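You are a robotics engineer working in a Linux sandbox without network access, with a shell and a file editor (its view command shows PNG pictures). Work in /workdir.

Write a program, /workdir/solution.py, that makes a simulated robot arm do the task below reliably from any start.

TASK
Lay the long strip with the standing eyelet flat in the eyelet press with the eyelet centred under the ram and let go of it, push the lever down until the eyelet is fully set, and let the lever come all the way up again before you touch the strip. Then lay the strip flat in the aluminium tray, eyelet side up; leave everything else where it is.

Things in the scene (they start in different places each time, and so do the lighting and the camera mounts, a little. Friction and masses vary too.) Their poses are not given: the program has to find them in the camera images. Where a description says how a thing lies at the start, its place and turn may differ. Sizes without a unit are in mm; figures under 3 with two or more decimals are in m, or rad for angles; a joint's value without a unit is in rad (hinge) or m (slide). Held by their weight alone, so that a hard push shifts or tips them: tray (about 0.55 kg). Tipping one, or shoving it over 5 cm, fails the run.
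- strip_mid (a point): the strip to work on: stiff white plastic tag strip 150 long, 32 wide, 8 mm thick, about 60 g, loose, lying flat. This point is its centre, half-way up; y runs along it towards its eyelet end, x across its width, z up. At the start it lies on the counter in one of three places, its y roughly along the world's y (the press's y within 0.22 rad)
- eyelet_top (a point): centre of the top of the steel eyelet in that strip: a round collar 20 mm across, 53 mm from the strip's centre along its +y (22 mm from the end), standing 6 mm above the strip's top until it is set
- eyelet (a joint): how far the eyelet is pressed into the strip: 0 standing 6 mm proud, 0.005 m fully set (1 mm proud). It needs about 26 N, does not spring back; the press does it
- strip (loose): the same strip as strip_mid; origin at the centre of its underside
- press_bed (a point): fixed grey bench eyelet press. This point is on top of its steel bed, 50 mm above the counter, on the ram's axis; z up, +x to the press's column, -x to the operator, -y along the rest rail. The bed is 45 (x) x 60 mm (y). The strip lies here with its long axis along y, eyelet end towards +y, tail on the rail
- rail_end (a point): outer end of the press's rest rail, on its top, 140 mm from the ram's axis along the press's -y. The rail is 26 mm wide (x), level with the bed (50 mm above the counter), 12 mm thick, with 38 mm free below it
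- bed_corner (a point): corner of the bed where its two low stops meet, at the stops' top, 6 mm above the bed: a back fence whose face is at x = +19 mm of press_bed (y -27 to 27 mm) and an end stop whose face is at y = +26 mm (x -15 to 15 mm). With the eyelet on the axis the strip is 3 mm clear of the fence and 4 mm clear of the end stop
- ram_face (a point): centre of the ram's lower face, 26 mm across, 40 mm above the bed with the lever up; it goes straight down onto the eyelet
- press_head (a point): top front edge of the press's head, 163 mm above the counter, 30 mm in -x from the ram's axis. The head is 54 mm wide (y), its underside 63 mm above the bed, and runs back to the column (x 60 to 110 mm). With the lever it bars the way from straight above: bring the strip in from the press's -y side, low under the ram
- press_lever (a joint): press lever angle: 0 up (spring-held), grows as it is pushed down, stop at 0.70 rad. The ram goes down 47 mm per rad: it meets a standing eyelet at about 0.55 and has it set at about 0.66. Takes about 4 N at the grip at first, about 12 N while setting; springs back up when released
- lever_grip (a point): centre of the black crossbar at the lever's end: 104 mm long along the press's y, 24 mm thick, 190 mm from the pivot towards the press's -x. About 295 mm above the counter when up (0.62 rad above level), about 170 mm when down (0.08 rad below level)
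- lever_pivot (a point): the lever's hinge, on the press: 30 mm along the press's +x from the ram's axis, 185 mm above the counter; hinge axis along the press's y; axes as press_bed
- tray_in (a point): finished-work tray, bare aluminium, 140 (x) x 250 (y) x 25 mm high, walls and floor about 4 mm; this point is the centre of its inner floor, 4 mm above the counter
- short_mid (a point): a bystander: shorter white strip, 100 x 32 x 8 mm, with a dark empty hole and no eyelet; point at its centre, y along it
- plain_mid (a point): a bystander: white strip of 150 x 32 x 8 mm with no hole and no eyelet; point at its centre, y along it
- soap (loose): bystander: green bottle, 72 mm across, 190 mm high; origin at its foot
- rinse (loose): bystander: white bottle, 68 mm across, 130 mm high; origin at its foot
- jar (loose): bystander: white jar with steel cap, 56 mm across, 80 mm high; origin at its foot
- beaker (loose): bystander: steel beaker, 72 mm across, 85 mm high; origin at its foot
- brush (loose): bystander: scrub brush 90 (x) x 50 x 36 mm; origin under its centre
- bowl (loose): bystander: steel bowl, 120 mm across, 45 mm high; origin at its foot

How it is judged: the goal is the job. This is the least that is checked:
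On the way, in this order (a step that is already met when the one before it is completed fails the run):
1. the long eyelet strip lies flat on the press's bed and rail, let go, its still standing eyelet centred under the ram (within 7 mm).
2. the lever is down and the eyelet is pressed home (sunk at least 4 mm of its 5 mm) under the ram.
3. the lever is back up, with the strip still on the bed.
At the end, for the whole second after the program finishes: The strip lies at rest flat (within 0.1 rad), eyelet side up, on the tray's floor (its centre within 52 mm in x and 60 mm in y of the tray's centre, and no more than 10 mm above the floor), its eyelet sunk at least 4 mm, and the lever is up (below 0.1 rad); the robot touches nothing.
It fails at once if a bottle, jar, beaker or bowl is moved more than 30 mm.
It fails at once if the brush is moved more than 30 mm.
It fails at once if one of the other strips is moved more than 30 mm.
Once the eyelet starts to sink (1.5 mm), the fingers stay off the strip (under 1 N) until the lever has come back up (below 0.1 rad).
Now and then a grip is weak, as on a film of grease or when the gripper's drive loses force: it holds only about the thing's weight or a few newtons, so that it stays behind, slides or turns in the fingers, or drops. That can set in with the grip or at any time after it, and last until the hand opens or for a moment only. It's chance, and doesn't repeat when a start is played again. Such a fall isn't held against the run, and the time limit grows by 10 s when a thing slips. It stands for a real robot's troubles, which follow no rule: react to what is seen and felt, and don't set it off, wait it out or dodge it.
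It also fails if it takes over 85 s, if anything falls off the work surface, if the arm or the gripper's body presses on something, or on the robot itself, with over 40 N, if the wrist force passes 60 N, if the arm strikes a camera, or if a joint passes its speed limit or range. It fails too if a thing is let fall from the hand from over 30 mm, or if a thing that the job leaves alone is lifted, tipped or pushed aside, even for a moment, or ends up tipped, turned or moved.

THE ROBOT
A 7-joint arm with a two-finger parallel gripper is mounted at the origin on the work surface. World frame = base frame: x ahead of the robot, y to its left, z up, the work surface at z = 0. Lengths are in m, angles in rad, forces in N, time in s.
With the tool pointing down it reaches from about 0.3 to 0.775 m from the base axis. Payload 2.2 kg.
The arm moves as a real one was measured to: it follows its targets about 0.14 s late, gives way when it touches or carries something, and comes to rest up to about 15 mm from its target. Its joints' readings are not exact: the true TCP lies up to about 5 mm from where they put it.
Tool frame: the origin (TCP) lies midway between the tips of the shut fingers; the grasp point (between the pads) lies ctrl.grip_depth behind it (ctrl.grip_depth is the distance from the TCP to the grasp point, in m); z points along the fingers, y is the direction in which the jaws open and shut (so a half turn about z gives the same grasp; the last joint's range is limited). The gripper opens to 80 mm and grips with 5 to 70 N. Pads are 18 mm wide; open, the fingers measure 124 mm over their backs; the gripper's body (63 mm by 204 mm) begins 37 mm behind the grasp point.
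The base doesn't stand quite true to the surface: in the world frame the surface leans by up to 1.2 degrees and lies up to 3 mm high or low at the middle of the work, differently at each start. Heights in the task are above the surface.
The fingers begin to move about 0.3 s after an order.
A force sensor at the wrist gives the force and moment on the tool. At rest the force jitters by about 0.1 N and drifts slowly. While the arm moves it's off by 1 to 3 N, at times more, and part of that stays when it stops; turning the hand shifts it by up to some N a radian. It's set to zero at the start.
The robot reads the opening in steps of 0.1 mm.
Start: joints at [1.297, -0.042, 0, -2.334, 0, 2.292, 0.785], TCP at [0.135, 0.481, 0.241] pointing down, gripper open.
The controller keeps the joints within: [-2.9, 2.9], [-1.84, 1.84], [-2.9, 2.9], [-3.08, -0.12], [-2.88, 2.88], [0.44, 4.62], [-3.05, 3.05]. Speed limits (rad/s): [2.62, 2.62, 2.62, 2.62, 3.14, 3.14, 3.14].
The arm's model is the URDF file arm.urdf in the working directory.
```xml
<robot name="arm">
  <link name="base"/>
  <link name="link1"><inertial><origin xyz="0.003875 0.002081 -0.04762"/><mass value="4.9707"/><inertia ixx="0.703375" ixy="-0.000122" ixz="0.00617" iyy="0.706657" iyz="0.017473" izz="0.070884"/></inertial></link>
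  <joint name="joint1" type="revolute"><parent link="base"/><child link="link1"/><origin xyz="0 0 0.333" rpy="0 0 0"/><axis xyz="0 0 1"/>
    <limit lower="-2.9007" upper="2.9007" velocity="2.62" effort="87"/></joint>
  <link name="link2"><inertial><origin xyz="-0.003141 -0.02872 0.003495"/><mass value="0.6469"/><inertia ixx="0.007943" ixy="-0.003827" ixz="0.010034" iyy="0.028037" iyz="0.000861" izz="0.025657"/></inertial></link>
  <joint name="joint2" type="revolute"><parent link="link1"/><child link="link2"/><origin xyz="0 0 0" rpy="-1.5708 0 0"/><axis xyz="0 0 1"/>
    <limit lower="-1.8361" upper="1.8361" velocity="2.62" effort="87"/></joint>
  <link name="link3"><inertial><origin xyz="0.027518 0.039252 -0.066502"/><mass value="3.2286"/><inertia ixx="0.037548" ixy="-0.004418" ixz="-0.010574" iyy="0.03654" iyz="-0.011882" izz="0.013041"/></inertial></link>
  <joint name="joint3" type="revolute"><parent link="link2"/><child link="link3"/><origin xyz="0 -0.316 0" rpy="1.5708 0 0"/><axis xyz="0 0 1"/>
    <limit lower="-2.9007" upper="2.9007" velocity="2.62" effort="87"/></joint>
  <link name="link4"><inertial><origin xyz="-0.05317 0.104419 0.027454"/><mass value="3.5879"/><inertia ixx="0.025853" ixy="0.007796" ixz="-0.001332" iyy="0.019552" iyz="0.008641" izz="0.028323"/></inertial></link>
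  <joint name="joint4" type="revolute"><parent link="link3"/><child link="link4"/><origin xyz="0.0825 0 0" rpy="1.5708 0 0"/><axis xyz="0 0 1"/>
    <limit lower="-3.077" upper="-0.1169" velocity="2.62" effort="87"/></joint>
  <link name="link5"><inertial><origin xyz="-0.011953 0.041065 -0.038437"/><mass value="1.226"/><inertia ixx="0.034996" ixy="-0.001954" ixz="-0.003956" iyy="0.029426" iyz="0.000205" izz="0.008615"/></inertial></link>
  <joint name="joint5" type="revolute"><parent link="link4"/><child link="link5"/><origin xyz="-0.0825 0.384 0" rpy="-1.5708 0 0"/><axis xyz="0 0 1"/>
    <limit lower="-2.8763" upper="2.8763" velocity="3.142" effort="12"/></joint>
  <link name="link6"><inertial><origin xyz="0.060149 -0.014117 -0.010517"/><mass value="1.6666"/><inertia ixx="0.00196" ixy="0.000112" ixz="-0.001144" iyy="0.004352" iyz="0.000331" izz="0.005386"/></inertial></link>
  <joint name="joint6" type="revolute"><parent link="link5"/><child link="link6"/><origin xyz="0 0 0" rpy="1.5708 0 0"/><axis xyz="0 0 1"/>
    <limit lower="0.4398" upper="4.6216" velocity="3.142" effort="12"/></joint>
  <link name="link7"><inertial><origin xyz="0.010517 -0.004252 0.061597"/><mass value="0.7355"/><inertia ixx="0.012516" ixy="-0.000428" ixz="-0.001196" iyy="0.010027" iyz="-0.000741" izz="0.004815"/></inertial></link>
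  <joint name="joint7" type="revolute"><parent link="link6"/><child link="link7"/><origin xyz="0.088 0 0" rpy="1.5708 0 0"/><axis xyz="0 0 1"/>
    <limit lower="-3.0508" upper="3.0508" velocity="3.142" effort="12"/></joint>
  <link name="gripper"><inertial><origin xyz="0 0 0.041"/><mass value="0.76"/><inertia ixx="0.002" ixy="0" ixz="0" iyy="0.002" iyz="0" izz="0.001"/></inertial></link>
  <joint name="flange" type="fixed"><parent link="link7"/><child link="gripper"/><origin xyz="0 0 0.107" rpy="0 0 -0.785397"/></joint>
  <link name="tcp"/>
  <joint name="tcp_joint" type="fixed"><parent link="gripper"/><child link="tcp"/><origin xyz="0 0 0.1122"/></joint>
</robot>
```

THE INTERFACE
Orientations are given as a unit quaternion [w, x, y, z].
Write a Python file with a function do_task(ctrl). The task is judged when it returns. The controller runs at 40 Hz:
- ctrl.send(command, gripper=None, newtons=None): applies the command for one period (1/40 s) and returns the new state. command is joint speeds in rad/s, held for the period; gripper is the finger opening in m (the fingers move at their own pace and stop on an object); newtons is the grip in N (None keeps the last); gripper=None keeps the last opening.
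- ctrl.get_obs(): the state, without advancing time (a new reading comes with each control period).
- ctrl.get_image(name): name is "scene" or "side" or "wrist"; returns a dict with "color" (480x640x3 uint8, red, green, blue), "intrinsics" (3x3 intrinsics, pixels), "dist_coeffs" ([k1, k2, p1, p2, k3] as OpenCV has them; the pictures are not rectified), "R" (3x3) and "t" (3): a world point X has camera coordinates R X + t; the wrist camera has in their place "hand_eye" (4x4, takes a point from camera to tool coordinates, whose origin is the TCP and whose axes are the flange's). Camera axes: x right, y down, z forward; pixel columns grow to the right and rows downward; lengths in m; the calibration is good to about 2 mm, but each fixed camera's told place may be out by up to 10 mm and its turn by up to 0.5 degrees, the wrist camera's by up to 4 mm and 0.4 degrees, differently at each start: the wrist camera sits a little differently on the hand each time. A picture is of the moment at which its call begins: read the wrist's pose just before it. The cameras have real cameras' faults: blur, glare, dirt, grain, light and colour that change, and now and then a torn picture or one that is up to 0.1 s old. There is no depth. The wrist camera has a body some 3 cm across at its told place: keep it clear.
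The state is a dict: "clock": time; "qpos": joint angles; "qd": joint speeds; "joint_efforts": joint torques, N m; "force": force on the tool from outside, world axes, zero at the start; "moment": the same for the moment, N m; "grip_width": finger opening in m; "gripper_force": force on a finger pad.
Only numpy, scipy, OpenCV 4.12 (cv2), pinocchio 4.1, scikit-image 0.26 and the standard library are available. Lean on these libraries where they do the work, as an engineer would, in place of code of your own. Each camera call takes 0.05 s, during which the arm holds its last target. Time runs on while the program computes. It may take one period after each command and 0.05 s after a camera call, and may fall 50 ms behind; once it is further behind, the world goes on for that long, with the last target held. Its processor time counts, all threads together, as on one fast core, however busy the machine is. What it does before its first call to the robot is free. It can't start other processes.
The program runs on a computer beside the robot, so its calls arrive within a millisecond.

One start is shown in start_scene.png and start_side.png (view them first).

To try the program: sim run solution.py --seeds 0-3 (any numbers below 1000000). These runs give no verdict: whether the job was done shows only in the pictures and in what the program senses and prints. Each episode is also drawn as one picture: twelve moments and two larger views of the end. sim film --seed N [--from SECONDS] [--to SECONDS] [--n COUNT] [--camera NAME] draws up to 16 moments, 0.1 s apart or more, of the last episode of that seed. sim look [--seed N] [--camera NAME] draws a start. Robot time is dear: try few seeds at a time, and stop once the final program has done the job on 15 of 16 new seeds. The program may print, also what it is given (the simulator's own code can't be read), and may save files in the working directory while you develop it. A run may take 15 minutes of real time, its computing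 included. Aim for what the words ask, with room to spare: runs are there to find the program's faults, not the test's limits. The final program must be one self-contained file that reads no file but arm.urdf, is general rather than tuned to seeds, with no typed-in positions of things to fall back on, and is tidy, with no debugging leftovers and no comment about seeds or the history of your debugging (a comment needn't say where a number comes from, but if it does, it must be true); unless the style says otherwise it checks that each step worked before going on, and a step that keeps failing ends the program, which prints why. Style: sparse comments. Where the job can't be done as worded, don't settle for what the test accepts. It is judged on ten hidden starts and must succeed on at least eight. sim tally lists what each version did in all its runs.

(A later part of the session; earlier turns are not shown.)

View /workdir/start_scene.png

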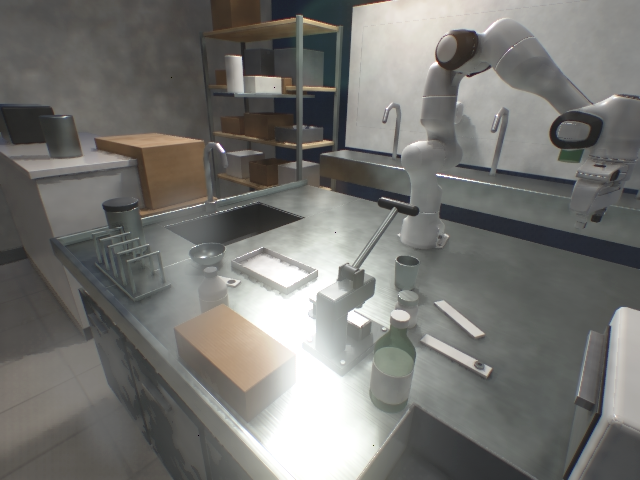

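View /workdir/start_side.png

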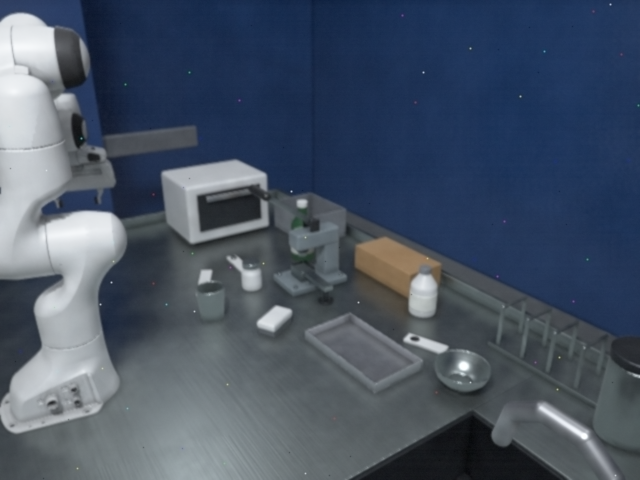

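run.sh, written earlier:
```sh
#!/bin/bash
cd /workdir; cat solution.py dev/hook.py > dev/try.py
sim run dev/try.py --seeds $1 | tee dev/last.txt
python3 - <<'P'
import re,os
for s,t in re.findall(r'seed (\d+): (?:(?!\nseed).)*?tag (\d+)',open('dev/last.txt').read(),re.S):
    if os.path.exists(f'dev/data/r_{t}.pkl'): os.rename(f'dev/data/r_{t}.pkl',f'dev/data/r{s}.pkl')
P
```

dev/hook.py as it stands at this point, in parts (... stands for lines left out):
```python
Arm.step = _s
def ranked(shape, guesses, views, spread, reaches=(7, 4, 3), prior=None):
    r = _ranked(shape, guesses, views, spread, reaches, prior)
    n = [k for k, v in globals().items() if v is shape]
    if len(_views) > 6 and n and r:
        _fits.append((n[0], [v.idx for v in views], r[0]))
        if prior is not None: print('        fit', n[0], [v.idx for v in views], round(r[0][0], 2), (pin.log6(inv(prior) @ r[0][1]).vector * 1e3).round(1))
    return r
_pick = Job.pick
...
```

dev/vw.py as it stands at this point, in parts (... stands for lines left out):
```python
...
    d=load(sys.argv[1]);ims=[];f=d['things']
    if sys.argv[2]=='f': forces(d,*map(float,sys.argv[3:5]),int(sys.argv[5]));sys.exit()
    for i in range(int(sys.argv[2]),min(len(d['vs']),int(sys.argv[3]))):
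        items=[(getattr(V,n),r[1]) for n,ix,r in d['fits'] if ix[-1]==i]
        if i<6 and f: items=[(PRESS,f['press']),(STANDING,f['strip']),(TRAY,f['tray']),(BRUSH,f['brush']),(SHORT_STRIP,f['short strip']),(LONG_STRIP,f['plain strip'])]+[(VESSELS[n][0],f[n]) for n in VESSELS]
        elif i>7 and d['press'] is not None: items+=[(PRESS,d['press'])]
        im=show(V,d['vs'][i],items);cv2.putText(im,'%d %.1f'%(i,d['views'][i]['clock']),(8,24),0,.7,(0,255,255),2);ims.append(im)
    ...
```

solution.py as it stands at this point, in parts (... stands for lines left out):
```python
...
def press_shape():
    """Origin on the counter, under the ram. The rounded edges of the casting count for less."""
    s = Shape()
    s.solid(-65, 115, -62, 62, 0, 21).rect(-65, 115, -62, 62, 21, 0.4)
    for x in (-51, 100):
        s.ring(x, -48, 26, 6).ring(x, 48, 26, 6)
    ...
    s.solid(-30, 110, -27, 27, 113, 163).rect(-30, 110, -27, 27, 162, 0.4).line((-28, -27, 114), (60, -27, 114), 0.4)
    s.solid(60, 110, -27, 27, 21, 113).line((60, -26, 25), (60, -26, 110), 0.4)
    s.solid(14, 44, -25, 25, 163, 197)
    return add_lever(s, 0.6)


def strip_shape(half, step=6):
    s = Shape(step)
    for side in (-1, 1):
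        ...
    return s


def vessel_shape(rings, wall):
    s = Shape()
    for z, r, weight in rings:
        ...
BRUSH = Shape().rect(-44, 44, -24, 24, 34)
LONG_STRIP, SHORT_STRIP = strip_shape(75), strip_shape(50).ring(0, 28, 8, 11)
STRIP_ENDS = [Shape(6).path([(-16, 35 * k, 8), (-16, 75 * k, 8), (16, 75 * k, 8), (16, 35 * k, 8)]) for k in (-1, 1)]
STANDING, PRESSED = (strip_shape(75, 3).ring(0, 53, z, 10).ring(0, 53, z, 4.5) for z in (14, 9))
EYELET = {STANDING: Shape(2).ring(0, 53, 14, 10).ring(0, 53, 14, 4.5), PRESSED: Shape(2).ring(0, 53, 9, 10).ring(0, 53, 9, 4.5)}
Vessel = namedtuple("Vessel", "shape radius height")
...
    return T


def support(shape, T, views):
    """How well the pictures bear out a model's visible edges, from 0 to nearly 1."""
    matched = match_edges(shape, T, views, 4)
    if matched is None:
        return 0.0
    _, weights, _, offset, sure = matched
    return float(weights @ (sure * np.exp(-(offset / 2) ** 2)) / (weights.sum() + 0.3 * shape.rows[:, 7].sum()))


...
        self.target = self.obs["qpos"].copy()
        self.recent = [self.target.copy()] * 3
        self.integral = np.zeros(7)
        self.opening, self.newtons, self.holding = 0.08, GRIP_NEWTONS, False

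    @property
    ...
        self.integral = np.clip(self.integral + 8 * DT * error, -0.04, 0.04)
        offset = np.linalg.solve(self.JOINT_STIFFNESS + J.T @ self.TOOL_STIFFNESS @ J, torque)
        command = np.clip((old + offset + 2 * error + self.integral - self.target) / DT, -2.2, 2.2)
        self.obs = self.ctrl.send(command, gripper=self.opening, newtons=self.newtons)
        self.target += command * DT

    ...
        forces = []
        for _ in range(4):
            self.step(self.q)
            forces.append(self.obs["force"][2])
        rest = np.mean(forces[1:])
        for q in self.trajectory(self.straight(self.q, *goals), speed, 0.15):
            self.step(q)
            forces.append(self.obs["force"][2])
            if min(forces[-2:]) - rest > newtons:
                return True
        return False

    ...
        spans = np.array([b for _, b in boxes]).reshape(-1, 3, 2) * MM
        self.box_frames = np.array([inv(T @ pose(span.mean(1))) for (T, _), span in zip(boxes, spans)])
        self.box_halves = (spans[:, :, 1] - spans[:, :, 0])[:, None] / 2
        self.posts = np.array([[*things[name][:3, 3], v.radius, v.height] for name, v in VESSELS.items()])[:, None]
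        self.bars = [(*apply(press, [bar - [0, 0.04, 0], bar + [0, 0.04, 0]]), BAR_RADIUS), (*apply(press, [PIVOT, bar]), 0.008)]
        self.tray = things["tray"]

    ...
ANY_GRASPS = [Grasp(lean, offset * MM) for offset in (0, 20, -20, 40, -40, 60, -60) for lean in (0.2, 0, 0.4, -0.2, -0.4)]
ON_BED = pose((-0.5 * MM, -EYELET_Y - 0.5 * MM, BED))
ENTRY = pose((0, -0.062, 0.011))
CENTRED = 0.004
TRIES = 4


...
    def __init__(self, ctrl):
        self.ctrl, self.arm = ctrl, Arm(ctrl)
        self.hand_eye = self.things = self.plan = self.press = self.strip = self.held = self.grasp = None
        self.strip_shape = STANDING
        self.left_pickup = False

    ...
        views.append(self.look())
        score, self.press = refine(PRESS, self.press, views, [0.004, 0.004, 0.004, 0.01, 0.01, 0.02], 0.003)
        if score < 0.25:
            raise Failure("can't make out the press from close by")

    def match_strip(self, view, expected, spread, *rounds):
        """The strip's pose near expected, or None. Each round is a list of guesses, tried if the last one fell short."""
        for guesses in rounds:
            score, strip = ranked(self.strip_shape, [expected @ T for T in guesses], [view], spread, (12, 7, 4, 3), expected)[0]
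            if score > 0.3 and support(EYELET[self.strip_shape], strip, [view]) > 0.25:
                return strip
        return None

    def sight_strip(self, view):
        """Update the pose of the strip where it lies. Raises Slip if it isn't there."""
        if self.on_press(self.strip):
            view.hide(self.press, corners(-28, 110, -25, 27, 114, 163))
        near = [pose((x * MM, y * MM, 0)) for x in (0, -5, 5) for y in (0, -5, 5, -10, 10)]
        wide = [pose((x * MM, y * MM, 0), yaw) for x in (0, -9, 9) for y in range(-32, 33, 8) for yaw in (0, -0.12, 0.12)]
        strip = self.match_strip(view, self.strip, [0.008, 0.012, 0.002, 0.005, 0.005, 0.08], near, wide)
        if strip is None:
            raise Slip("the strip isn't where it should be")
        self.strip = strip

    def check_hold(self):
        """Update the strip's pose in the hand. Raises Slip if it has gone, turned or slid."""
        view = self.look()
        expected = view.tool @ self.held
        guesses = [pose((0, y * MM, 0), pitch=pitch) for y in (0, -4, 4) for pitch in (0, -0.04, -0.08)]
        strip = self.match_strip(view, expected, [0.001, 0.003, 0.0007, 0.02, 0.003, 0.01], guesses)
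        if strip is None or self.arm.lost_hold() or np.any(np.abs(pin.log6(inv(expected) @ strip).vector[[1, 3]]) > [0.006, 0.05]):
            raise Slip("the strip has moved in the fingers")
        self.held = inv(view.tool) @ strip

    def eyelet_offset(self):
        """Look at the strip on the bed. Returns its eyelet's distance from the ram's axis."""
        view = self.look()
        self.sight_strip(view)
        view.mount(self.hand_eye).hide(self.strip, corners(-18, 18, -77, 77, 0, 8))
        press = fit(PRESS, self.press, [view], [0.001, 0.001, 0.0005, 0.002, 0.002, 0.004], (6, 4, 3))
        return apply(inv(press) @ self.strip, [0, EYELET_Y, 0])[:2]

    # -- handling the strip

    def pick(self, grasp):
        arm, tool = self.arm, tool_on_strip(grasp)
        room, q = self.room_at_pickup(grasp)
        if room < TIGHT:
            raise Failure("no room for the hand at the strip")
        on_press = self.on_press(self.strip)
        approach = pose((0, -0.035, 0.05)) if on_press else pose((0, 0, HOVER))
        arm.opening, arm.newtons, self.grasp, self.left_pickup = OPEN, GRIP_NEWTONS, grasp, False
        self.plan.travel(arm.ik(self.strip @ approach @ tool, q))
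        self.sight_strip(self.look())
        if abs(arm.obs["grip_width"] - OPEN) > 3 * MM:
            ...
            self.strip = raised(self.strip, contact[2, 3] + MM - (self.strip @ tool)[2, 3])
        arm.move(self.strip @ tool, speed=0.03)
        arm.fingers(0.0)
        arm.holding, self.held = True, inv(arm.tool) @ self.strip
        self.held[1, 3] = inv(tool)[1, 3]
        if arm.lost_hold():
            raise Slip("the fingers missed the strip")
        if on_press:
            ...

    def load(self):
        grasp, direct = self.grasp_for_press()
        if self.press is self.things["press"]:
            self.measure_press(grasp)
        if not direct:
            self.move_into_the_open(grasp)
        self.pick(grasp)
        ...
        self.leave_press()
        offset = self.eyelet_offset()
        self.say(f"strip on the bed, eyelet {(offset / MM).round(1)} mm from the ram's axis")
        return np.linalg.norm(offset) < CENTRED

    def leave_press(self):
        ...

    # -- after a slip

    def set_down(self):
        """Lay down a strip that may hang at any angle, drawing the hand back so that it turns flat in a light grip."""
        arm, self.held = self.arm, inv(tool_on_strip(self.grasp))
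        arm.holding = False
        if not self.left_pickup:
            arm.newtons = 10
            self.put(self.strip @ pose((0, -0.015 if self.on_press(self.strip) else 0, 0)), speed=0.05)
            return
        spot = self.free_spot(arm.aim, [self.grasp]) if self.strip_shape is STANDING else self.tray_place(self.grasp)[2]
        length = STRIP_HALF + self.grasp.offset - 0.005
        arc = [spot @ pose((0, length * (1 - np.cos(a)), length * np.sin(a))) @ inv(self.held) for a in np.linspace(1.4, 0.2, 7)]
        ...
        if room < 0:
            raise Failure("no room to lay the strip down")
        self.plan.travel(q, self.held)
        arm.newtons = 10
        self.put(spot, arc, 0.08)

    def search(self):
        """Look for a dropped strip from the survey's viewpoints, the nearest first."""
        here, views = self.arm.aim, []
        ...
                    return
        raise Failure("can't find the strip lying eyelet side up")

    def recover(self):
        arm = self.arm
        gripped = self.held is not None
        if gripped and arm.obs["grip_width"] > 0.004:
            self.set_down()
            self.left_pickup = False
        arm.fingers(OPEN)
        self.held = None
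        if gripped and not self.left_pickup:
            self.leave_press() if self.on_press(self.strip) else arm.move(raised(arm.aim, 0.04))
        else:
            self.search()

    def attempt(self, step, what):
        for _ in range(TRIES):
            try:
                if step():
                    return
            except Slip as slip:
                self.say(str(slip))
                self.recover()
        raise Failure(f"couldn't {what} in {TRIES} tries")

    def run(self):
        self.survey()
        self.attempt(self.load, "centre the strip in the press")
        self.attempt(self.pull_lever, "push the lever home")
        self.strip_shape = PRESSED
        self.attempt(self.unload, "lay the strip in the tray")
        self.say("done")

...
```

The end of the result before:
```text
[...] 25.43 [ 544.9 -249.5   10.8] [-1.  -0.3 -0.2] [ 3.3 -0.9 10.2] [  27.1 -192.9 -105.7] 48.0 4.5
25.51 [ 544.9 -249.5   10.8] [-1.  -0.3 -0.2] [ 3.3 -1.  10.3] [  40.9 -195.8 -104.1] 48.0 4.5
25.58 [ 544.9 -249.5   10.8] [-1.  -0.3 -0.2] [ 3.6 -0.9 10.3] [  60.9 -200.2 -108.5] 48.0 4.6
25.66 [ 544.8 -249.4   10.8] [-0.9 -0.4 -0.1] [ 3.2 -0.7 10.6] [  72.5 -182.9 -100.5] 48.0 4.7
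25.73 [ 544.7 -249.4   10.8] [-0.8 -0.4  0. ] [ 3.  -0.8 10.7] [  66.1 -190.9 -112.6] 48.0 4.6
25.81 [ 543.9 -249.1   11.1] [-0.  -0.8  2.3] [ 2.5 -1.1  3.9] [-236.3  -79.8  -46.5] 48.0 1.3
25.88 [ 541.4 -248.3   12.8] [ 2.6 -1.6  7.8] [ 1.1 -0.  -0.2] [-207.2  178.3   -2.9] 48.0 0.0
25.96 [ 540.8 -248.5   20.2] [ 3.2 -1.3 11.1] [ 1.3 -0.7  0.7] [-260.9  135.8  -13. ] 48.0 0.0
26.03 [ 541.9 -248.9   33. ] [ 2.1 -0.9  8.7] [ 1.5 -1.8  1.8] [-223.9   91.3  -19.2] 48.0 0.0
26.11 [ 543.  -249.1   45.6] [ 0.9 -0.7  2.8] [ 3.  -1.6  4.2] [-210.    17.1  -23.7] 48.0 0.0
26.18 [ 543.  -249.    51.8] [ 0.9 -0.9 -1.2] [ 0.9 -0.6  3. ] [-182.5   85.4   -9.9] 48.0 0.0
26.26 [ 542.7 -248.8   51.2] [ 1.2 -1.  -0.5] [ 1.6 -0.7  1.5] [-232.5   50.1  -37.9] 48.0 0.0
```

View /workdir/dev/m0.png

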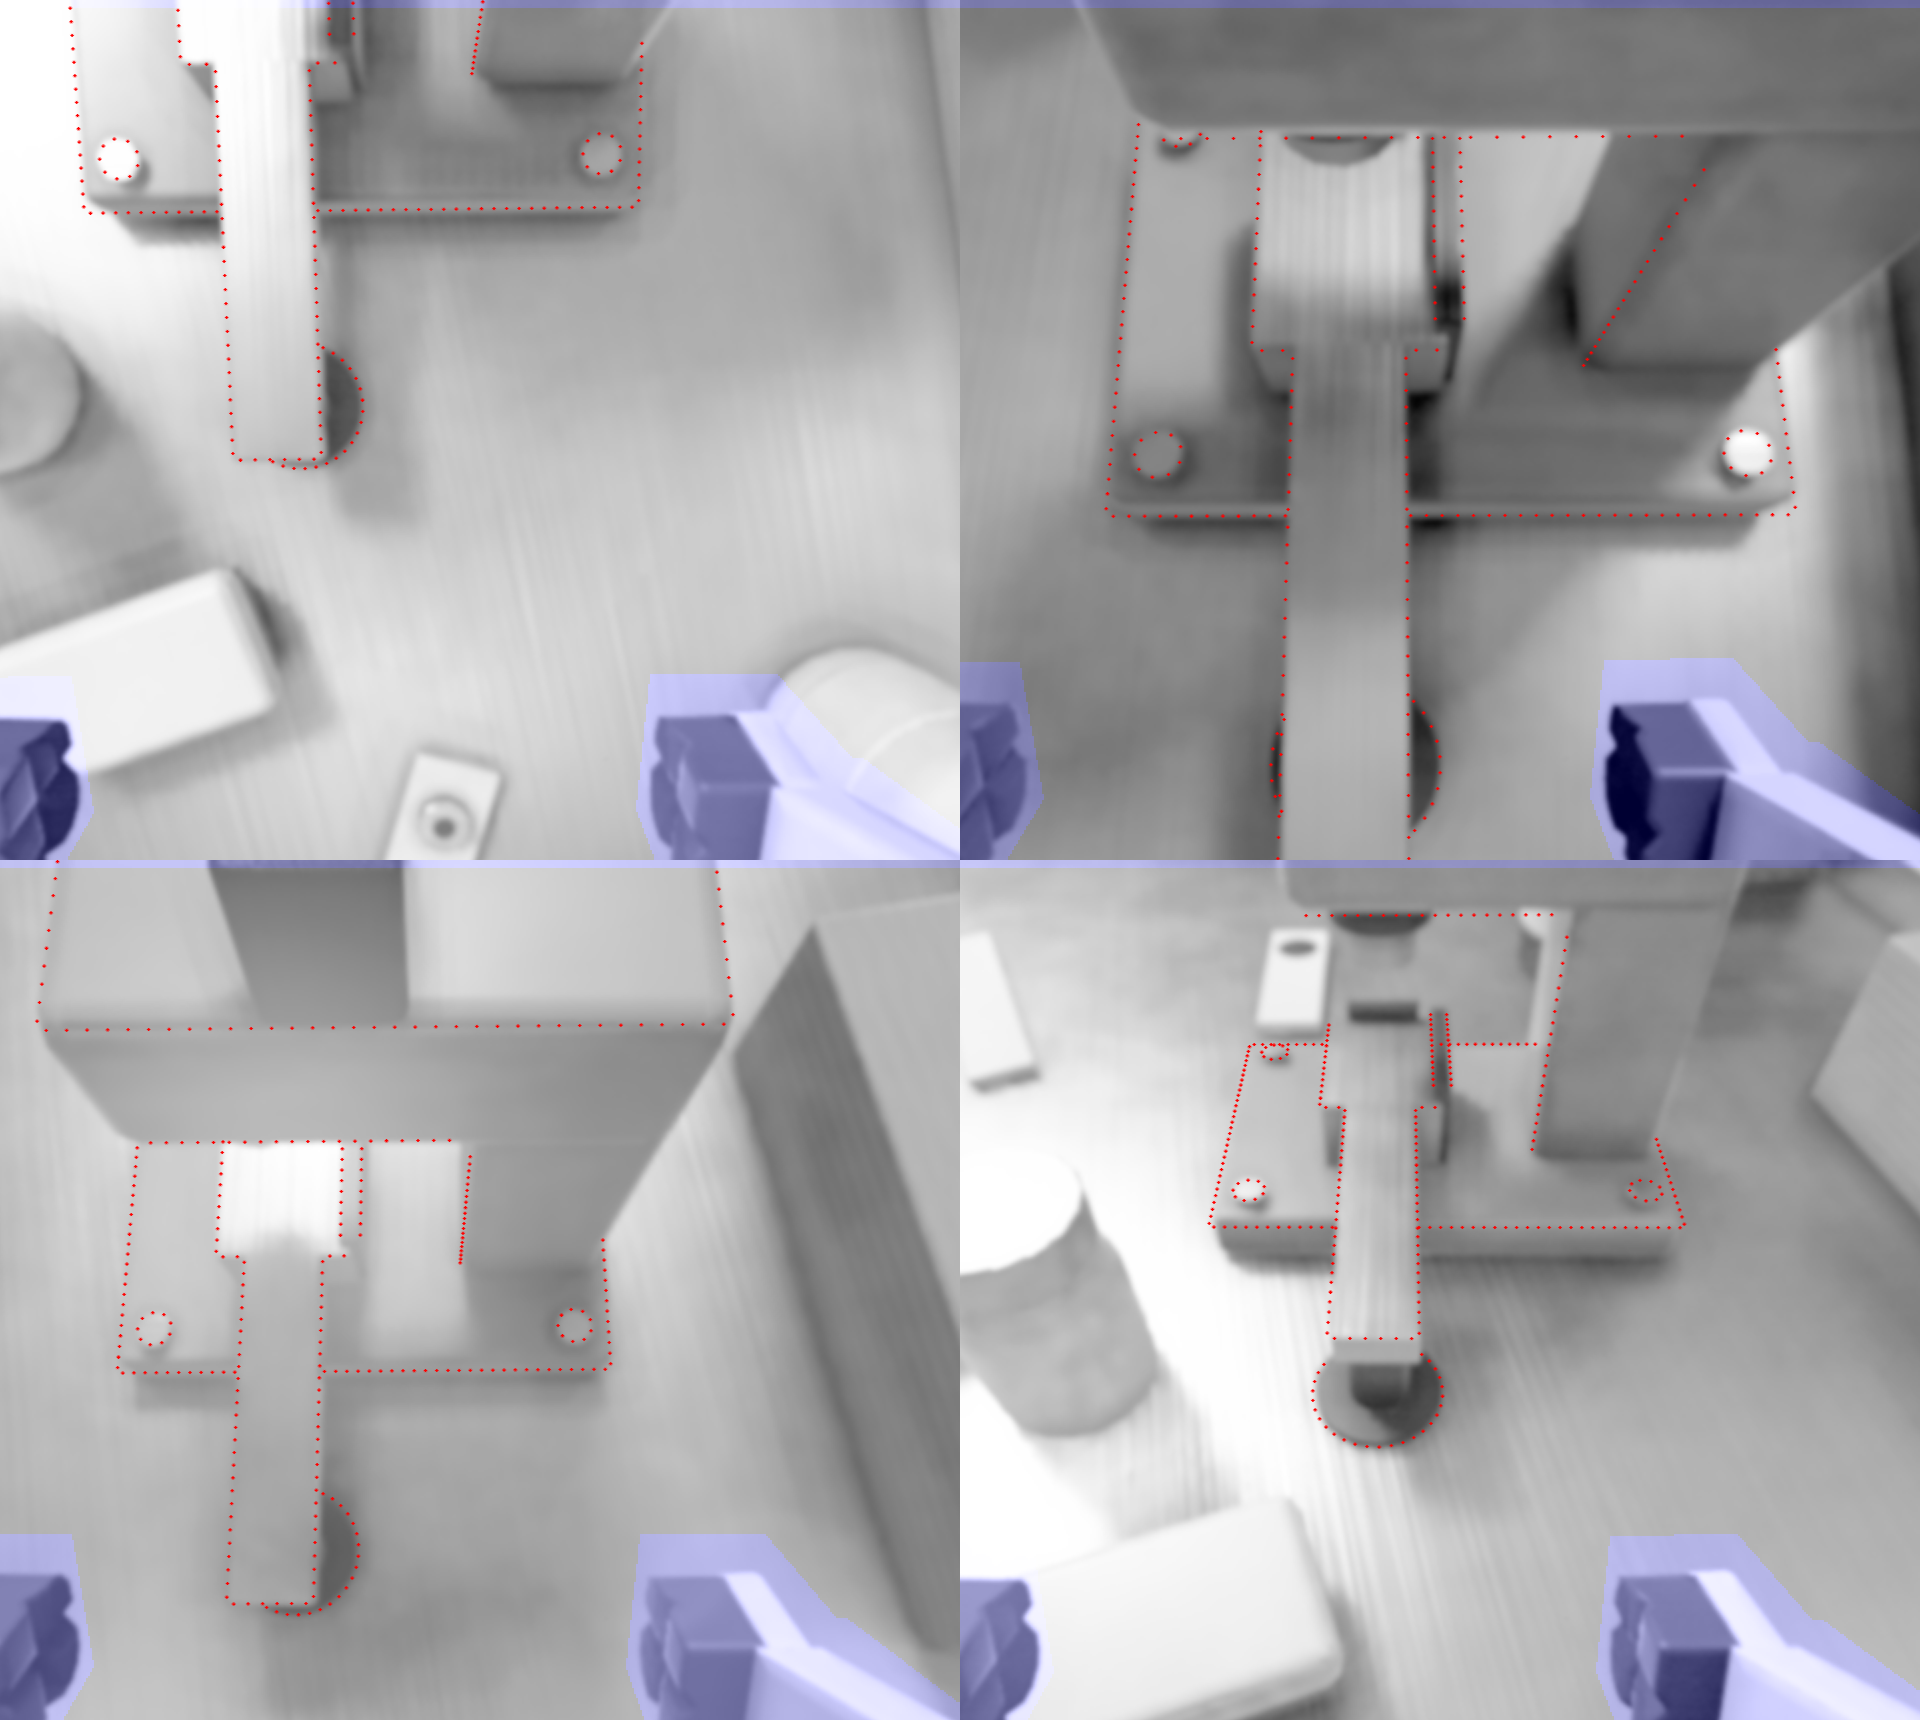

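```bash
cd /workdir; cat > dev/ed.py <<'E'
s=open('/workdir/solution.py').read()
def rep(a,b,n=1):
    global s
    assert s.count(a)==n,(a,s.count(a))
    s=s.replace(a,b)
def between(a,b,new):
    global s
    i=s.index(a);j=s.index(b,i);s=s[:i]+new+s[j:]
def save(): open('/workdir/solution.py','w').write(s)
E
python3 - <<'E'
import sys;sys.path.insert(0,'dev')
from ed import *
between('''    s.solid(-65, 115, -62, 62, 0, 21).rect''','''    return add_lever(s, 0.6)''','''    s.solid(-63, 112, -61, 61, 0, 20).rect(-64, 113, -63, 63, 21, 0.4)
    for x in (-50, 100):
        s.ring(x, -48, 26, 6).ring(x, 48, 26, 6)
    s.solid(-22.5, 22.5, -30, 30, 21, 50).solid(-13, 13, -140, -30, 38, 50)
    s.path([(-22.5, 30, 50), (-22.5, -30, 50), (-13, -30, 50), (-13, -140, 50)])
    s.path([(22.5, -30, 50), (13, -30, 50), (13, -140, 50)])
    s.line((-13, -140, 50), (13, -140, 50), 2).ring(0, -125.5, 4, 22)
    s.line((19, -27, 56), (19, 27, 56), 0.6).line((26, -27, 56), (26, 27, 56), 0.6)
    s.solid(-27, 107, -24, 24, 116, 160).rect(-27, 108, -25, 25, 162, 0.4).line((-24, -24, 115.5), (56, -24, 115.5), 0.3)
    s.solid(60, 108, -24, 24, 21, 116).solid(14, 44, -25, 25, 163, 197)
''')
between('def strip_shape','def vessel_shape','''def strip_shape(half):
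    s = Shape(6)
    for side in (-1, 1):
        s.line((16 * side, -half, 8), (16 * side, half, 8)).line((-15, half * side, 8), (15, half * side, 8), 2)
    return s


def eyelet_strip(proud):
    """The strip from close by: all its edges, and those alone that fix its place lengthwise."""
    whole, marks = Shape(3), Shape(3)
    for s in whole, marks:
        s.solid(-16, 16, -75, 75, 0, 8).ring(0, 53, 8 + proud, 10, 1.5).ring(0, 53, 8 + proud, 4.5, 1.5)
        for y in (-75, 75):
            s.line((-15, y, 8), (15, y, 8), 2).line((-15, y, 0), (15, y, 0))
    for x in (-16, 16):
        whole.line((x, -75, 8), (x, 75, 8))
    return whole, marks


''')
between('STANDING, PRESSED = ','Vessel = ','STANDING, PRESSED = eyelet_strip(6), eyelet_strip(1)\n')
rep('''def support(shape, T, views):
    """How well the pictures bear out a model's visible edges, from 0 to nearly 1."""''','''def support(shape, T, views, doubt=0.3):
    """How well the pictures bear out a model's visible edges, 0 to 1. doubt marks down one that is mostly hidden."""''')
rep("(weights.sum() + 0.3 * shape","(weights.sum() + doubt * shape")
rep('''        if all(apart(T, other) > 0.03 or abs(T[:2, 0] @ (T - other)[:2, 3]) > 0.025 for _, other in strips) \\
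                and all(apart(T, other) > 0.09 or abs(T[:2, 0] @ (T - other)[:2, 3]) > 0.015 for _, other in strips):
''','''        if all(apart(T, other) > 0.12 or abs(T[:2, 0] @ (T - other)[:2, 3]) > 0.025 for _, other in strips):
''')
rep('''            forces.append(self.obs["force"][2])
            if min(''','''            forces.append(self.obs["force"][2])
            if self.lost_hold():
                raise Slip("the strip left the fingers")
            if min(''')
rep("self.opening, self.newtons, self.holding = 0.08, GRIP_NEWTONS, False","self.opening, self.holding = 0.08, False")
rep("newtons=self.newtons)","newtons=GRIP_NEWTONS)")
rep("arm.opening, arm.newtons, self.grasp, self.left_pickup = OPEN, GRIP_NEWTONS, grasp, False","arm.opening, self.grasp, self.left_pickup = OPEN, grasp, False")
rep('''        self.posts = np.array([[*things[name][:3, 3], v.radius, v.height] for name, v in VESSELS.items()])[:, None]
''','''        feet = apply(press, apply(inv(press), [things[name][:3, 3] for name in VESSELS]) * [1, 1, 0])
        self.posts = np.c_[feet, [(v.radius, v.height) for v in VESSELS.values()]][:, None]
''')
rep('''            raise Failure("can't make out the press from close by")
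''','''            raise Failure("can't make out the press from close by")
        correction = pose((self.press - self.things["press"])[:3, 3] * [1, 1, 0])
        self.things = {name: correction @ T for name, T in self.things.items()} | {"press": self.press}
        self.strip, self.plan = self.things["strip"], Planner(self.arm, self.things)
''')
between('    def match_strip','    # -- handling','''    def sight_strip(self, view):
        """Update the pose of the strip where it lies. Raises Slip if it isn't there."""
        whole, marks = self.strip_model
        expected, lift = self.strip, 0.002
        if self.on_press(expected):
            view.hide(self.press, corners(-28, 110, -25, 27, 114, 163))
            local = inv(self.press) @ expected
            expected, lift = self.press @ pose((*local[:2, 3], BED), yaw_of(local)), 0.0005
        for xs, reach, yaws in ((0, -5, 5), 12, (0,)), ((0, -9, 9), 42, (0, -0.12, 0.12)):
            guesses = [expected @ pose((x * MM, y * MM, 0), yaw) for x in xs for y in range(-reach, reach + 1, 6) for yaw in yaws]
            score, strip = ranked(whole, guesses, [view], [0.008, 0.015, lift, 0.004, 0.004, 0.08], (12, 7, 4, 3), expected)[0]
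            if score > 0.3 and support(marks, strip, [view], 0.05) > 0.25:
                self.strip = strip
                return
        raise Slip("the strip isn't where it should be")

    def check_hold(self):
        """Update the strip's pose in the hand. Raises Slip if it has gone, or if turned or slid fits the picture better."""
        view, whole = self.look(), self.strip_model[0]
        gripped, pads = view.tool @ inv(tool_on_strip(self.grasp)), pose((0, -self.grasp.offset, STRIP_THICK / 2))

        def best(pitches, slides):
            guesses = [gripped @ pads @ pose(pitch=pitch) @ inv(pads) @ pose((0, y * MM, 0)) for pitch in pitches for y in slides]
            return ranked(whole, guesses, [view], [0.001, 0.003, 0.0005, 0.005, 0.003, 0.01], (10, 5, 3))[0]

        score, strip = best([0], (0, -4, 4, -10, 10, -18, 18))
        turned, _ = best((0.15, -0.12, -0.2, -0.3, -0.45, -0.65, -0.9), (0, -8, 8))
        if self.arm.lost_hold() or score < max(0.2, 0.85 * turned) or abs((inv(gripped) @ strip)[1, 3]) > 0.007:
            raise Slip("the strip has moved in the fingers")
        self.held = inv(view.tool) @ strip

    def eyelet_offset(self):
        """Where the eyelet of the strip on the bed lies from the ram's axis, with both fitted to one picture."""
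        view = self.look()
        view.hide(self.strip, corners(-20, 20, -80, 80, 0, 8))
        self.press = fit(PRESS, self.press, [view], [0.001, 0.001, 0.0005, 0.002, 0.002, 0.004], (6, 4, 3))
        self.sight_strip(view.mount(self.hand_eye))
        return apply(inv(self.press) @ self.strip, [0, EYELET_Y, 0])[:2]

''')
import ed
ed.s=ed.s.replace('self.strip_shape','self.strip_model')
rep('''        if self.press is self.things["press"]:
            self.measure_press(grasp)
''','')
rep('''        self.survey()
''','''        self.survey()
        self.measure_press(self.grasp_for_press()[0])
''')
rep("return np.linalg.norm(offset) < CENTRED","return np.linalg.norm(offset) < CENTRED and np.all(offset < CLEAR_OF_STOPS)")
rep("CENTRED = 0.004\nTRIES = 4","CENTRED, CLEAR_OF_STOPS = 0.004, (0.0025, 0.0035)\nTRIES = 5")
rep('''        arm.holding, self.held = True, inv(arm.tool) @ self.strip
        self.held[1, 3] = inv(tool)[1, 3]
''','''        arm.holding, self.held = True, inv(tool)
''')
between('    def set_down','        spot = self.free_spot(arm.aim','''    def set_down(self):
        """Lay down a strip that may hang at any angle, drawing the hand back so that it turns flat."""
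        arm, self.held = self.arm, inv(tool_on_strip(self.grasp))
        arm.holding = not arm.lost_hold()
        if not self.left_pickup:
            self.put(self.strip @ pose((0, -0.015 if self.on_press(self.strip) else 0, 0)), speed=0.04)
            return
''')
rep('''        arm.newtons = 10
        self.put(spot, arc, 0.08)
''','''        self.put(spot, arc, 0.08)
        self.left_pickup = False
''')
between('    def recover(self):','    def run(self):','''    def recover(self):
        arm, gripped = self.arm, self.held is not None
        if gripped and arm.obs["grip_width"] > 0.004:
            self.set_down()
        arm.holding, self.held = False, None
        if gripped and not self.left_pickup:
            arm.move(raised(arm.aim, 0.015))
            arm.fingers(OPEN)
        else:
            arm.opening = OPEN
            self.search()

    def attempt(self, step, what):
        slipped = False
        for _ in range(TRIES):
            try:
                if slipped:
                    self.recover()
                slipped = False
                if step():
                    return
            except Slip as slip:
                self.say(str(slip))
                slipped = True
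        if self.held is not None:
            self.set_down()
        raise Failure(f"couldn't {what} in {TRIES} tries")

''')
save()
s=open('dev/hook.py').read()
s=s.replace("n = [k for k, v in globals().items() if v is shape]","n = [k for k, v in globals().items() if v is shape or (k in ('STANDING','PRESSED') and v[0] is shape)]")
s=s.replace("        if prior is not None: print(","        if prior is None and n[0] in ('STANDING','PRESSED'): print('        hold', views[0].idx, round(r[0][0], 2), (pin.log6(inv(guesses[0]) @ r[0][1]).vector * 1e3).round(1))\n        if prior is not None: print(")
s=s.replace("        if prior is None and n[0]","        if n[0] in ('STANDING','PRESSED'): print('            marks %.2f' % support(globals()[n[0]][1], r[0][1], views, .05), end='')\n        if prior is None and n[0]")
open('dev/hook.py','w').write(s)
s=open('dev/vw.py').read()
s=s.replace("items=[(getattr(V,n),r[1])","items=[((lambda a:a[0] if isinstance(a,tuple) else a)(getattr(V,n)),r[1])").replace("(STANDING,f['strip'])","(STANDING[0],f['strip'])")
open('dev/vw.py','w').write(s)
E
python3 dev/vw.py 0 f 14.6 16.2 4; dev/run.sh 0,2,5,6
```

```text
14.61 [ 543.7 -249.9    3.2] [ 0.1  0.  -0. ] [-1.5 -0.   6.5] [129.1 748.5  94.1] 48.0 2.6
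14.71 [ 543.7 -249.9    3.3] [0.1 0.  0.7] [-1.3  0.1  5.1] [ 47.  747.1  95.1] 48.0 1.9
14.81 [ 543.8 -249.9    3.3] [0.1 0.  0.7] [-1.2  0.3  4.9] [ 63.6 727.2  92.9] 48.0 1.7
14.91 [ 543.8 -250.     3.4] [0.  0.1 0.6] [-0.1 -0.2  3.2] [-59.  462.1  52.5] 48.0 1.0
15.01 [ 543.8 -250.     3.4] [0.  0.1 0.6] [-0.1 -0.2  3.3] [-53.8 465.4  47.6] 48.0 1.0
15.11 [ 543.8 -250.     3.4] [0.  0.1 0.6] [0.3 0.1 3.1] [-35.6 382.9  31.7] 47.3 0.9
15.21 [ 543.9 -249.9    3.5] [-0.1 -0.   0.6] [ 0.7 -0.2  2.5] [-98.7 275.4  14. ] 39.5 0.6
15.31 [ 543.9 -249.9    3.5] [-0.1 -0.   0.5] [ 0.7 -0.4  2.3] [-144.6  263.2   15.3] 31.5 40.1
15.41 [ 543.9 -249.9    3.5] [-0.1 -0.   0.6] [ 0.9 -0.4  2.2] [-132.3  248.2   19.7] 31.5 40.1
15.51 [ 544.2 -250.     4.1] [-0.4  0.1  1.7] [ 1.2 -0.6 -0. ] [-282.4  186.9   -1.7] 31.5 40.0
15.61 [ 545.4 -250.2    9. ] [-1.5  0.3  3.9] [ 2.9 -0.8 -0.2] [-340.6  131.6  -30.5] 31.5 40.0
15.71 [ 545.5 -249.2   18.9] [-1.6 -0.7  3.5] [ 2.9 -0.4  1.9] [-285.9  109.6  -26.8] 31.5 40.0
15.81 [ 544.8 -248.7   28. ] [-1.  -1.2  0.1] [1.6 0.1 2. ] [-239.7  117.8   -4.4] 31.5 40.0
15.91 [ 544.  -249.5   30.1] [-0.2 -0.4 -1. ] [0.9 0.7 0.2] [-219.   269.2   15.5] 31.5 40.0
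16.01 [ 543.5 -249.6   29.1] [ 0.4 -0.3 -0.1] [1.6 0.3 0.5] [-284.8  122.6  -14.8] 31.5 40.0
seed 0: ran (45.08 s, 2.86 s of it while the program computed)
  peaks (forces smoothed over 0.04 s; joint_speed as a share of its limit): {'wrist_N': 24.84, 'joint_speed': 0.55}
  printed:
      7.3 s  found the press at [0.607 0.13 ], the strip at [ 0.57  -0.198] and the tray at [ 0.349 -0.241]
            fit PRESS [6] 0.43 [ 2.4  1.1  0.1 -0.6 -1.8 -0.3]
            fit PRESS [6, 7] 0.5 [ 0.1  0.3  0.6 -1.   2.4  3.9]
     11.4 s  pick Grasp(lean=0.18, offset=0.062) room 26
                marks 0.67        fit STANDING [8] 0.58 [-0.2  1.6  3.6 -0.3 -0.1  3.8]
                marks 0.64        hold 9 0.4 [ 0.1 -0.1 -0.4  0.7 -0.2 -1.3]
                marks 0.66        hold 9 0.34 [   0.5   -0.5  -16.8 -270.    -1.4  -10.5]
     16.4 s    picked w=31.5
                marks 0.59        hold 10 0.3 [ 0.1  0.4 -0.1  0.3  0.1  1.4]
                marks 0.60        hold 10 0.3 [-0.8 -0.4 -0.   0.   0.1 -2. ]
                marks 0.62        hold 11 0.34 [ 0.1  0.1 -0.2  0.6 -0.1  0. ]
                marks 0.60        hold 11 0.3 [   0.5   -0.4  -16.8 -270.    -1.1   -9. ]
                marks 0.74        fit STANDING [12] 0.52 [-1.1 -0.5 -0.1  0.3 -0.1 -5.3]
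     22.6 s  strip on the bed, eyelet [ 0.  -0.6] mm from the ram's axis
            fit LEVER [13] 0.53 [ 0.9 -4.7 -1.3  0.   0.  -1.7]
     32.5 s  lever pushed to 0.653 rad with 24 N
            fit LEVER [14] 0.51 [ 0.9 -4.3 -1.1  0.  -0.  -0.9]
     32.7 s  pick Grasp(lean=0.18, offset=0.062) room 14
                marks 0.74        fit PRESSED [15] 0.52 [-0.1  0.3 -0.1  0.3 -0.1  1.3]
                marks 0.60        hold 16 0.4 [ 0.3 -0.9 -0.1 -0.4 -0.  -6.8]
                marks 0.59        hold 16 0.27 [   0.8   -1.5  -16.7 -269.9   -1.3   -9.8]
     37.9 s    picked w=31.6
                marks 0.63        hold 17 0.4 [ 0.5 -0.7  0.1 -0.5  0.2 -4.3]
                marks 0.64        hold 17 0.34 [-0.5 -1.7  0.1 -0.1  0.1 -5. ]
                marks 0.56        fit PRESSED [18] 0.38 [ -1.2   0.5  -2.2   0.2   0.1 -12.1]
     43.7 s  strip at [-1.  0.] mm from the tray's centre
     43.7 s  done
    tag 78693 steps 39.0
seed 2: ran (20.28 s, 2.31 s of it while the program computed)
  peaks (forces smoothed over 0.04 s; joint_speed as a share of its limit): {'wrist_N': 6.51, 'joint_speed': 0.57}
  printed:
      7.3 s  found the press at [0.63  0.088], the strip at [0.63  0.281] and the tray at [ 0.365 -0.358]
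            fit PRESS [6] 0.37 [ 0.7  2.3 -0.3 -0.4 -0.6  3.4]
            fit PRESS [6, 7] 0.47 [ 0.3  0.6  0.4  4.  -2.9 -2. ]
     11.2 s  no room to take the strip as the press needs it; moving it to [0.595 0.375]
     11.2 s  pick Grasp(lean=-0.2, offset=-0.04) room 20
                marks 0.44        fit STANDING [8] 0.49 [-0.6 -1.6  2.7 -0.1 -0.  15.8]
                marks 0.31        hold 9 0.24 [ 0.1  4.2 -0.2 -1.2 -0.1  2.2]
                marks 0.33        hold 9 0.22 [  -0.1    0.3   10.7 -269.8   -0.     0. ]
     17.0 s    picked w=31.5
                marks 0.35        hold 10 0.23 [-0.2  0.2 -0.  -0.2 -0.1  1. ]
                marks 0.36        hold 10 0.23 [  -0.     0.2   10.6 -270.1    0.2    0.9]
     19.0 s  stopped: ran into something
    ile "/workdir/dev/try.py", line 1002, in load
        self.move_into_the_open(grasp)
        ~~~~~~~~~~~~~~~~~~~~~~~^^^^^^^
      File "/workdir/dev/try.py", line 997, in move_into_the_open
        self.carry_and_put(spot, HOVER)
        ~~~~~~~~~~~~~~~~~~^^^^^^^^^^^^^
      File "/workdir/dev/try.py", line 988, in carry_and_put
        self.put(strip, [raised(strip @ inv(self.held), 0.03)])
        ~~~~~~~~^^^^^^^^^^^^^^^^^^^^^^^^^^^^^^^^^^^^^^^^^^^^^^^
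      File "/workdir/dev/try.py", line 978, in put
        arm.move(*by_way_of, raised(tool, 0.005), speed=speed)
        ~~~~~~~~^^^^^^^^^^^^^^^^^^^^^^^^^^^^^^^^^^^^^^^^^^^^^^
      File "/workdir/dev/try.py", line 589, in move
        self.follow(self.straight(self.q, *goals), speed, limit=limit)
        ~~~~~~~~~~~^^^^^^^^^^^^^^^^^^^^^^^^^^^^^^^^^^^^^^^^^^^^^^^^^^^
      File "/workdir/dev/try.py", line 584, in follow
        raise Failure("ran into something")
    program.Failure: ran into something
    
    tag 58398 steps 15.6
seed 5: ran (53.74 s, 3.57 s of it while the program computed)
  peaks (forces smoothed over 0.04 s; joint_speed as a share of its limit): {'wrist_N': 25.52, 'joint_speed': 0.54}
  printed:
      7.3 s  found the press at [0.642 0.013], the strip at [0.529 0.265] and the tray at [ 0.464 -0.249]
            fit PRESS [6] 0.44 [ 1.7  1.2  1.6 -1.7 -3.3  7.5]
            fit PRESS [6, 7] 0.48 [ 0.5  0.7  0.   9.7 -2.9 -6.9]
     11.2 s  no room to take the strip as the press needs it; moving it to [0.52 0.3 ]
     11.2 s  pick Grasp(lean=0.2, offset=0.0) room 66
                marks 0.49        fit STANDING [8] 0.51 [-2.   1.6  0.1 -0.1  0.  -4.9]
                marks 0.61        hold 9 0.45 [-0.2 -0.1 -0.3 -1.5 -0.2 -0.2]
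                marks 0.35        hold 9 0.27 [  -0.3   -1.3    0.1 -269.7   -0.1   -0.3]
     16.6 s    picked w=31.5
                marks 0.68        hold 10 0.46 [-0.2 -0.1 -0.3 -1.5 -0.1  0.6]
                marks 0.39        hold 10 0.32 [  -0.4   -1.2    0.2 -269.2   -0.3   -1.5]
     20.3 s  pick Grasp(lean=0.55, offset=0.022) room 17
                marks 0.70        fit STANDING [11] 0.59 [-0.7  2.4 -2.6 -0.2 -0.1 -0.9]
                marks 0.54        hold 12 0.42 [ 0.  -0.5 -0.3 -2.2  0.  -8.4]
                marks 0.40        hold 12 0.3 [  -0.3    4.4   -6.6 -269.8    0.7    5.2]
     24.7 s    picked w=31.2
                marks 0.69        hold 13 0.51 [ 0.1 -0.5 -0.5 -3.1 -0.  -4.5]
                marks 0.46        hold 13 0.38 [   0.     8.5   -7.2 -269.8   -1.5  -11.2]
                marks 0.60        hold 14 0.48 [ 0.1 -0.6 -0.5 -3.2 -0.1 -5.7]
                marks 0.38        hold 14 0.37 [   0.1    8.2   -7.1 -269.5   -1.3   -9.2]
                marks 0.67        fit STANDING [15] 0.56 [-0.5 -0.7 -0.   0.5 -0.1 -4.8]
     32.4 s  strip on the bed, eyelet [-0.4 -1.8] mm from the ram's axis
            fit LEVER [16] 0.59 [ 0.8 -4.5  1.   0.  -0.  -0.3]
     42.1 s  lever pushed to 0.676 rad with 24 N
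            fit LEVER [17] 0.57 [ 0.7 -4.3  0.9  0.   0.   0.4]
     42.4 s  pick Grasp(lean=0.45, offset=0.032) room 18
                marks 0.66        fit PRESSED [18] 0.58 [ 0.1 -0.3 -0.4 -0.3 -0.2  1.6]
                marks 0.64        hold 19 0.52 [ 0.   1.1 -0.3 -0.4 -0.1 -6.6]
                marks 0.24        hold 19 0.28 [   0.2    7.1   -9.7 -269.7   -1.5  -11.3]
     47.4 s    picked w=31.5
                marks 0.66        hold 20 0.5 [ 0.3  0.8 -0.1 -1.1 -0.  -3.8]
                marks 0.43        hold 20 0.29 [  -0.4    6.9   -9.7 -269.7    0.     0.5]
                marks 0.65        fit PRESSED [21] 0.56 [-1.4 -0.4 -3.  -0.2 -0.1 -9.2]
     52.4 s  strip at [-1. -0.] mm from the tray's centre
     52.4 s  done
    tag 8077 steps 46.7
seed 6: ran (10.17 s, 1.52 s of it while the program computed)
  peaks (forces smoothed over 0.04 s; joint_speed as a share of its limit): {'wrist_N': 4.12, 'joint_speed': 0.54}
  printed:
      7.3 s  found the press at [0.606 0.01 ], the strip at [0.651 0.234] and the tray at [ 0.473 -0.356]
      7.3 s  stopped: no room for the hand at the press
    Traceback (most recent call last):
      File "/workdir/dev/try.py", line 1190, in do_task
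        job.run()
        ~~~~~~~^^
      File "/workdir/dev/try.py", line 1144, in run
        self.measure_press(self.grasp_for_press()[0])
                           ~~~~~~~~~~~~~~~~~~~~^^
      File "/workdir/dev/try.py", line 871, in grasp_for_press
        raise Failure("no room for the hand at the press")
    program.Failure: no room for the hand at the press
    
    tag 66639 steps 6.8
seed 0 drawn, picture: /workdir/pics/film_26_0.png
seed 2 drawn, picture: /workdir/pics/film_26_2.png
seed 5 drawn, picture: /workdir/pics/film_26_5.png
seed 6 drawn, picture: /workdir/pics/film_26_6.png
4 run
```

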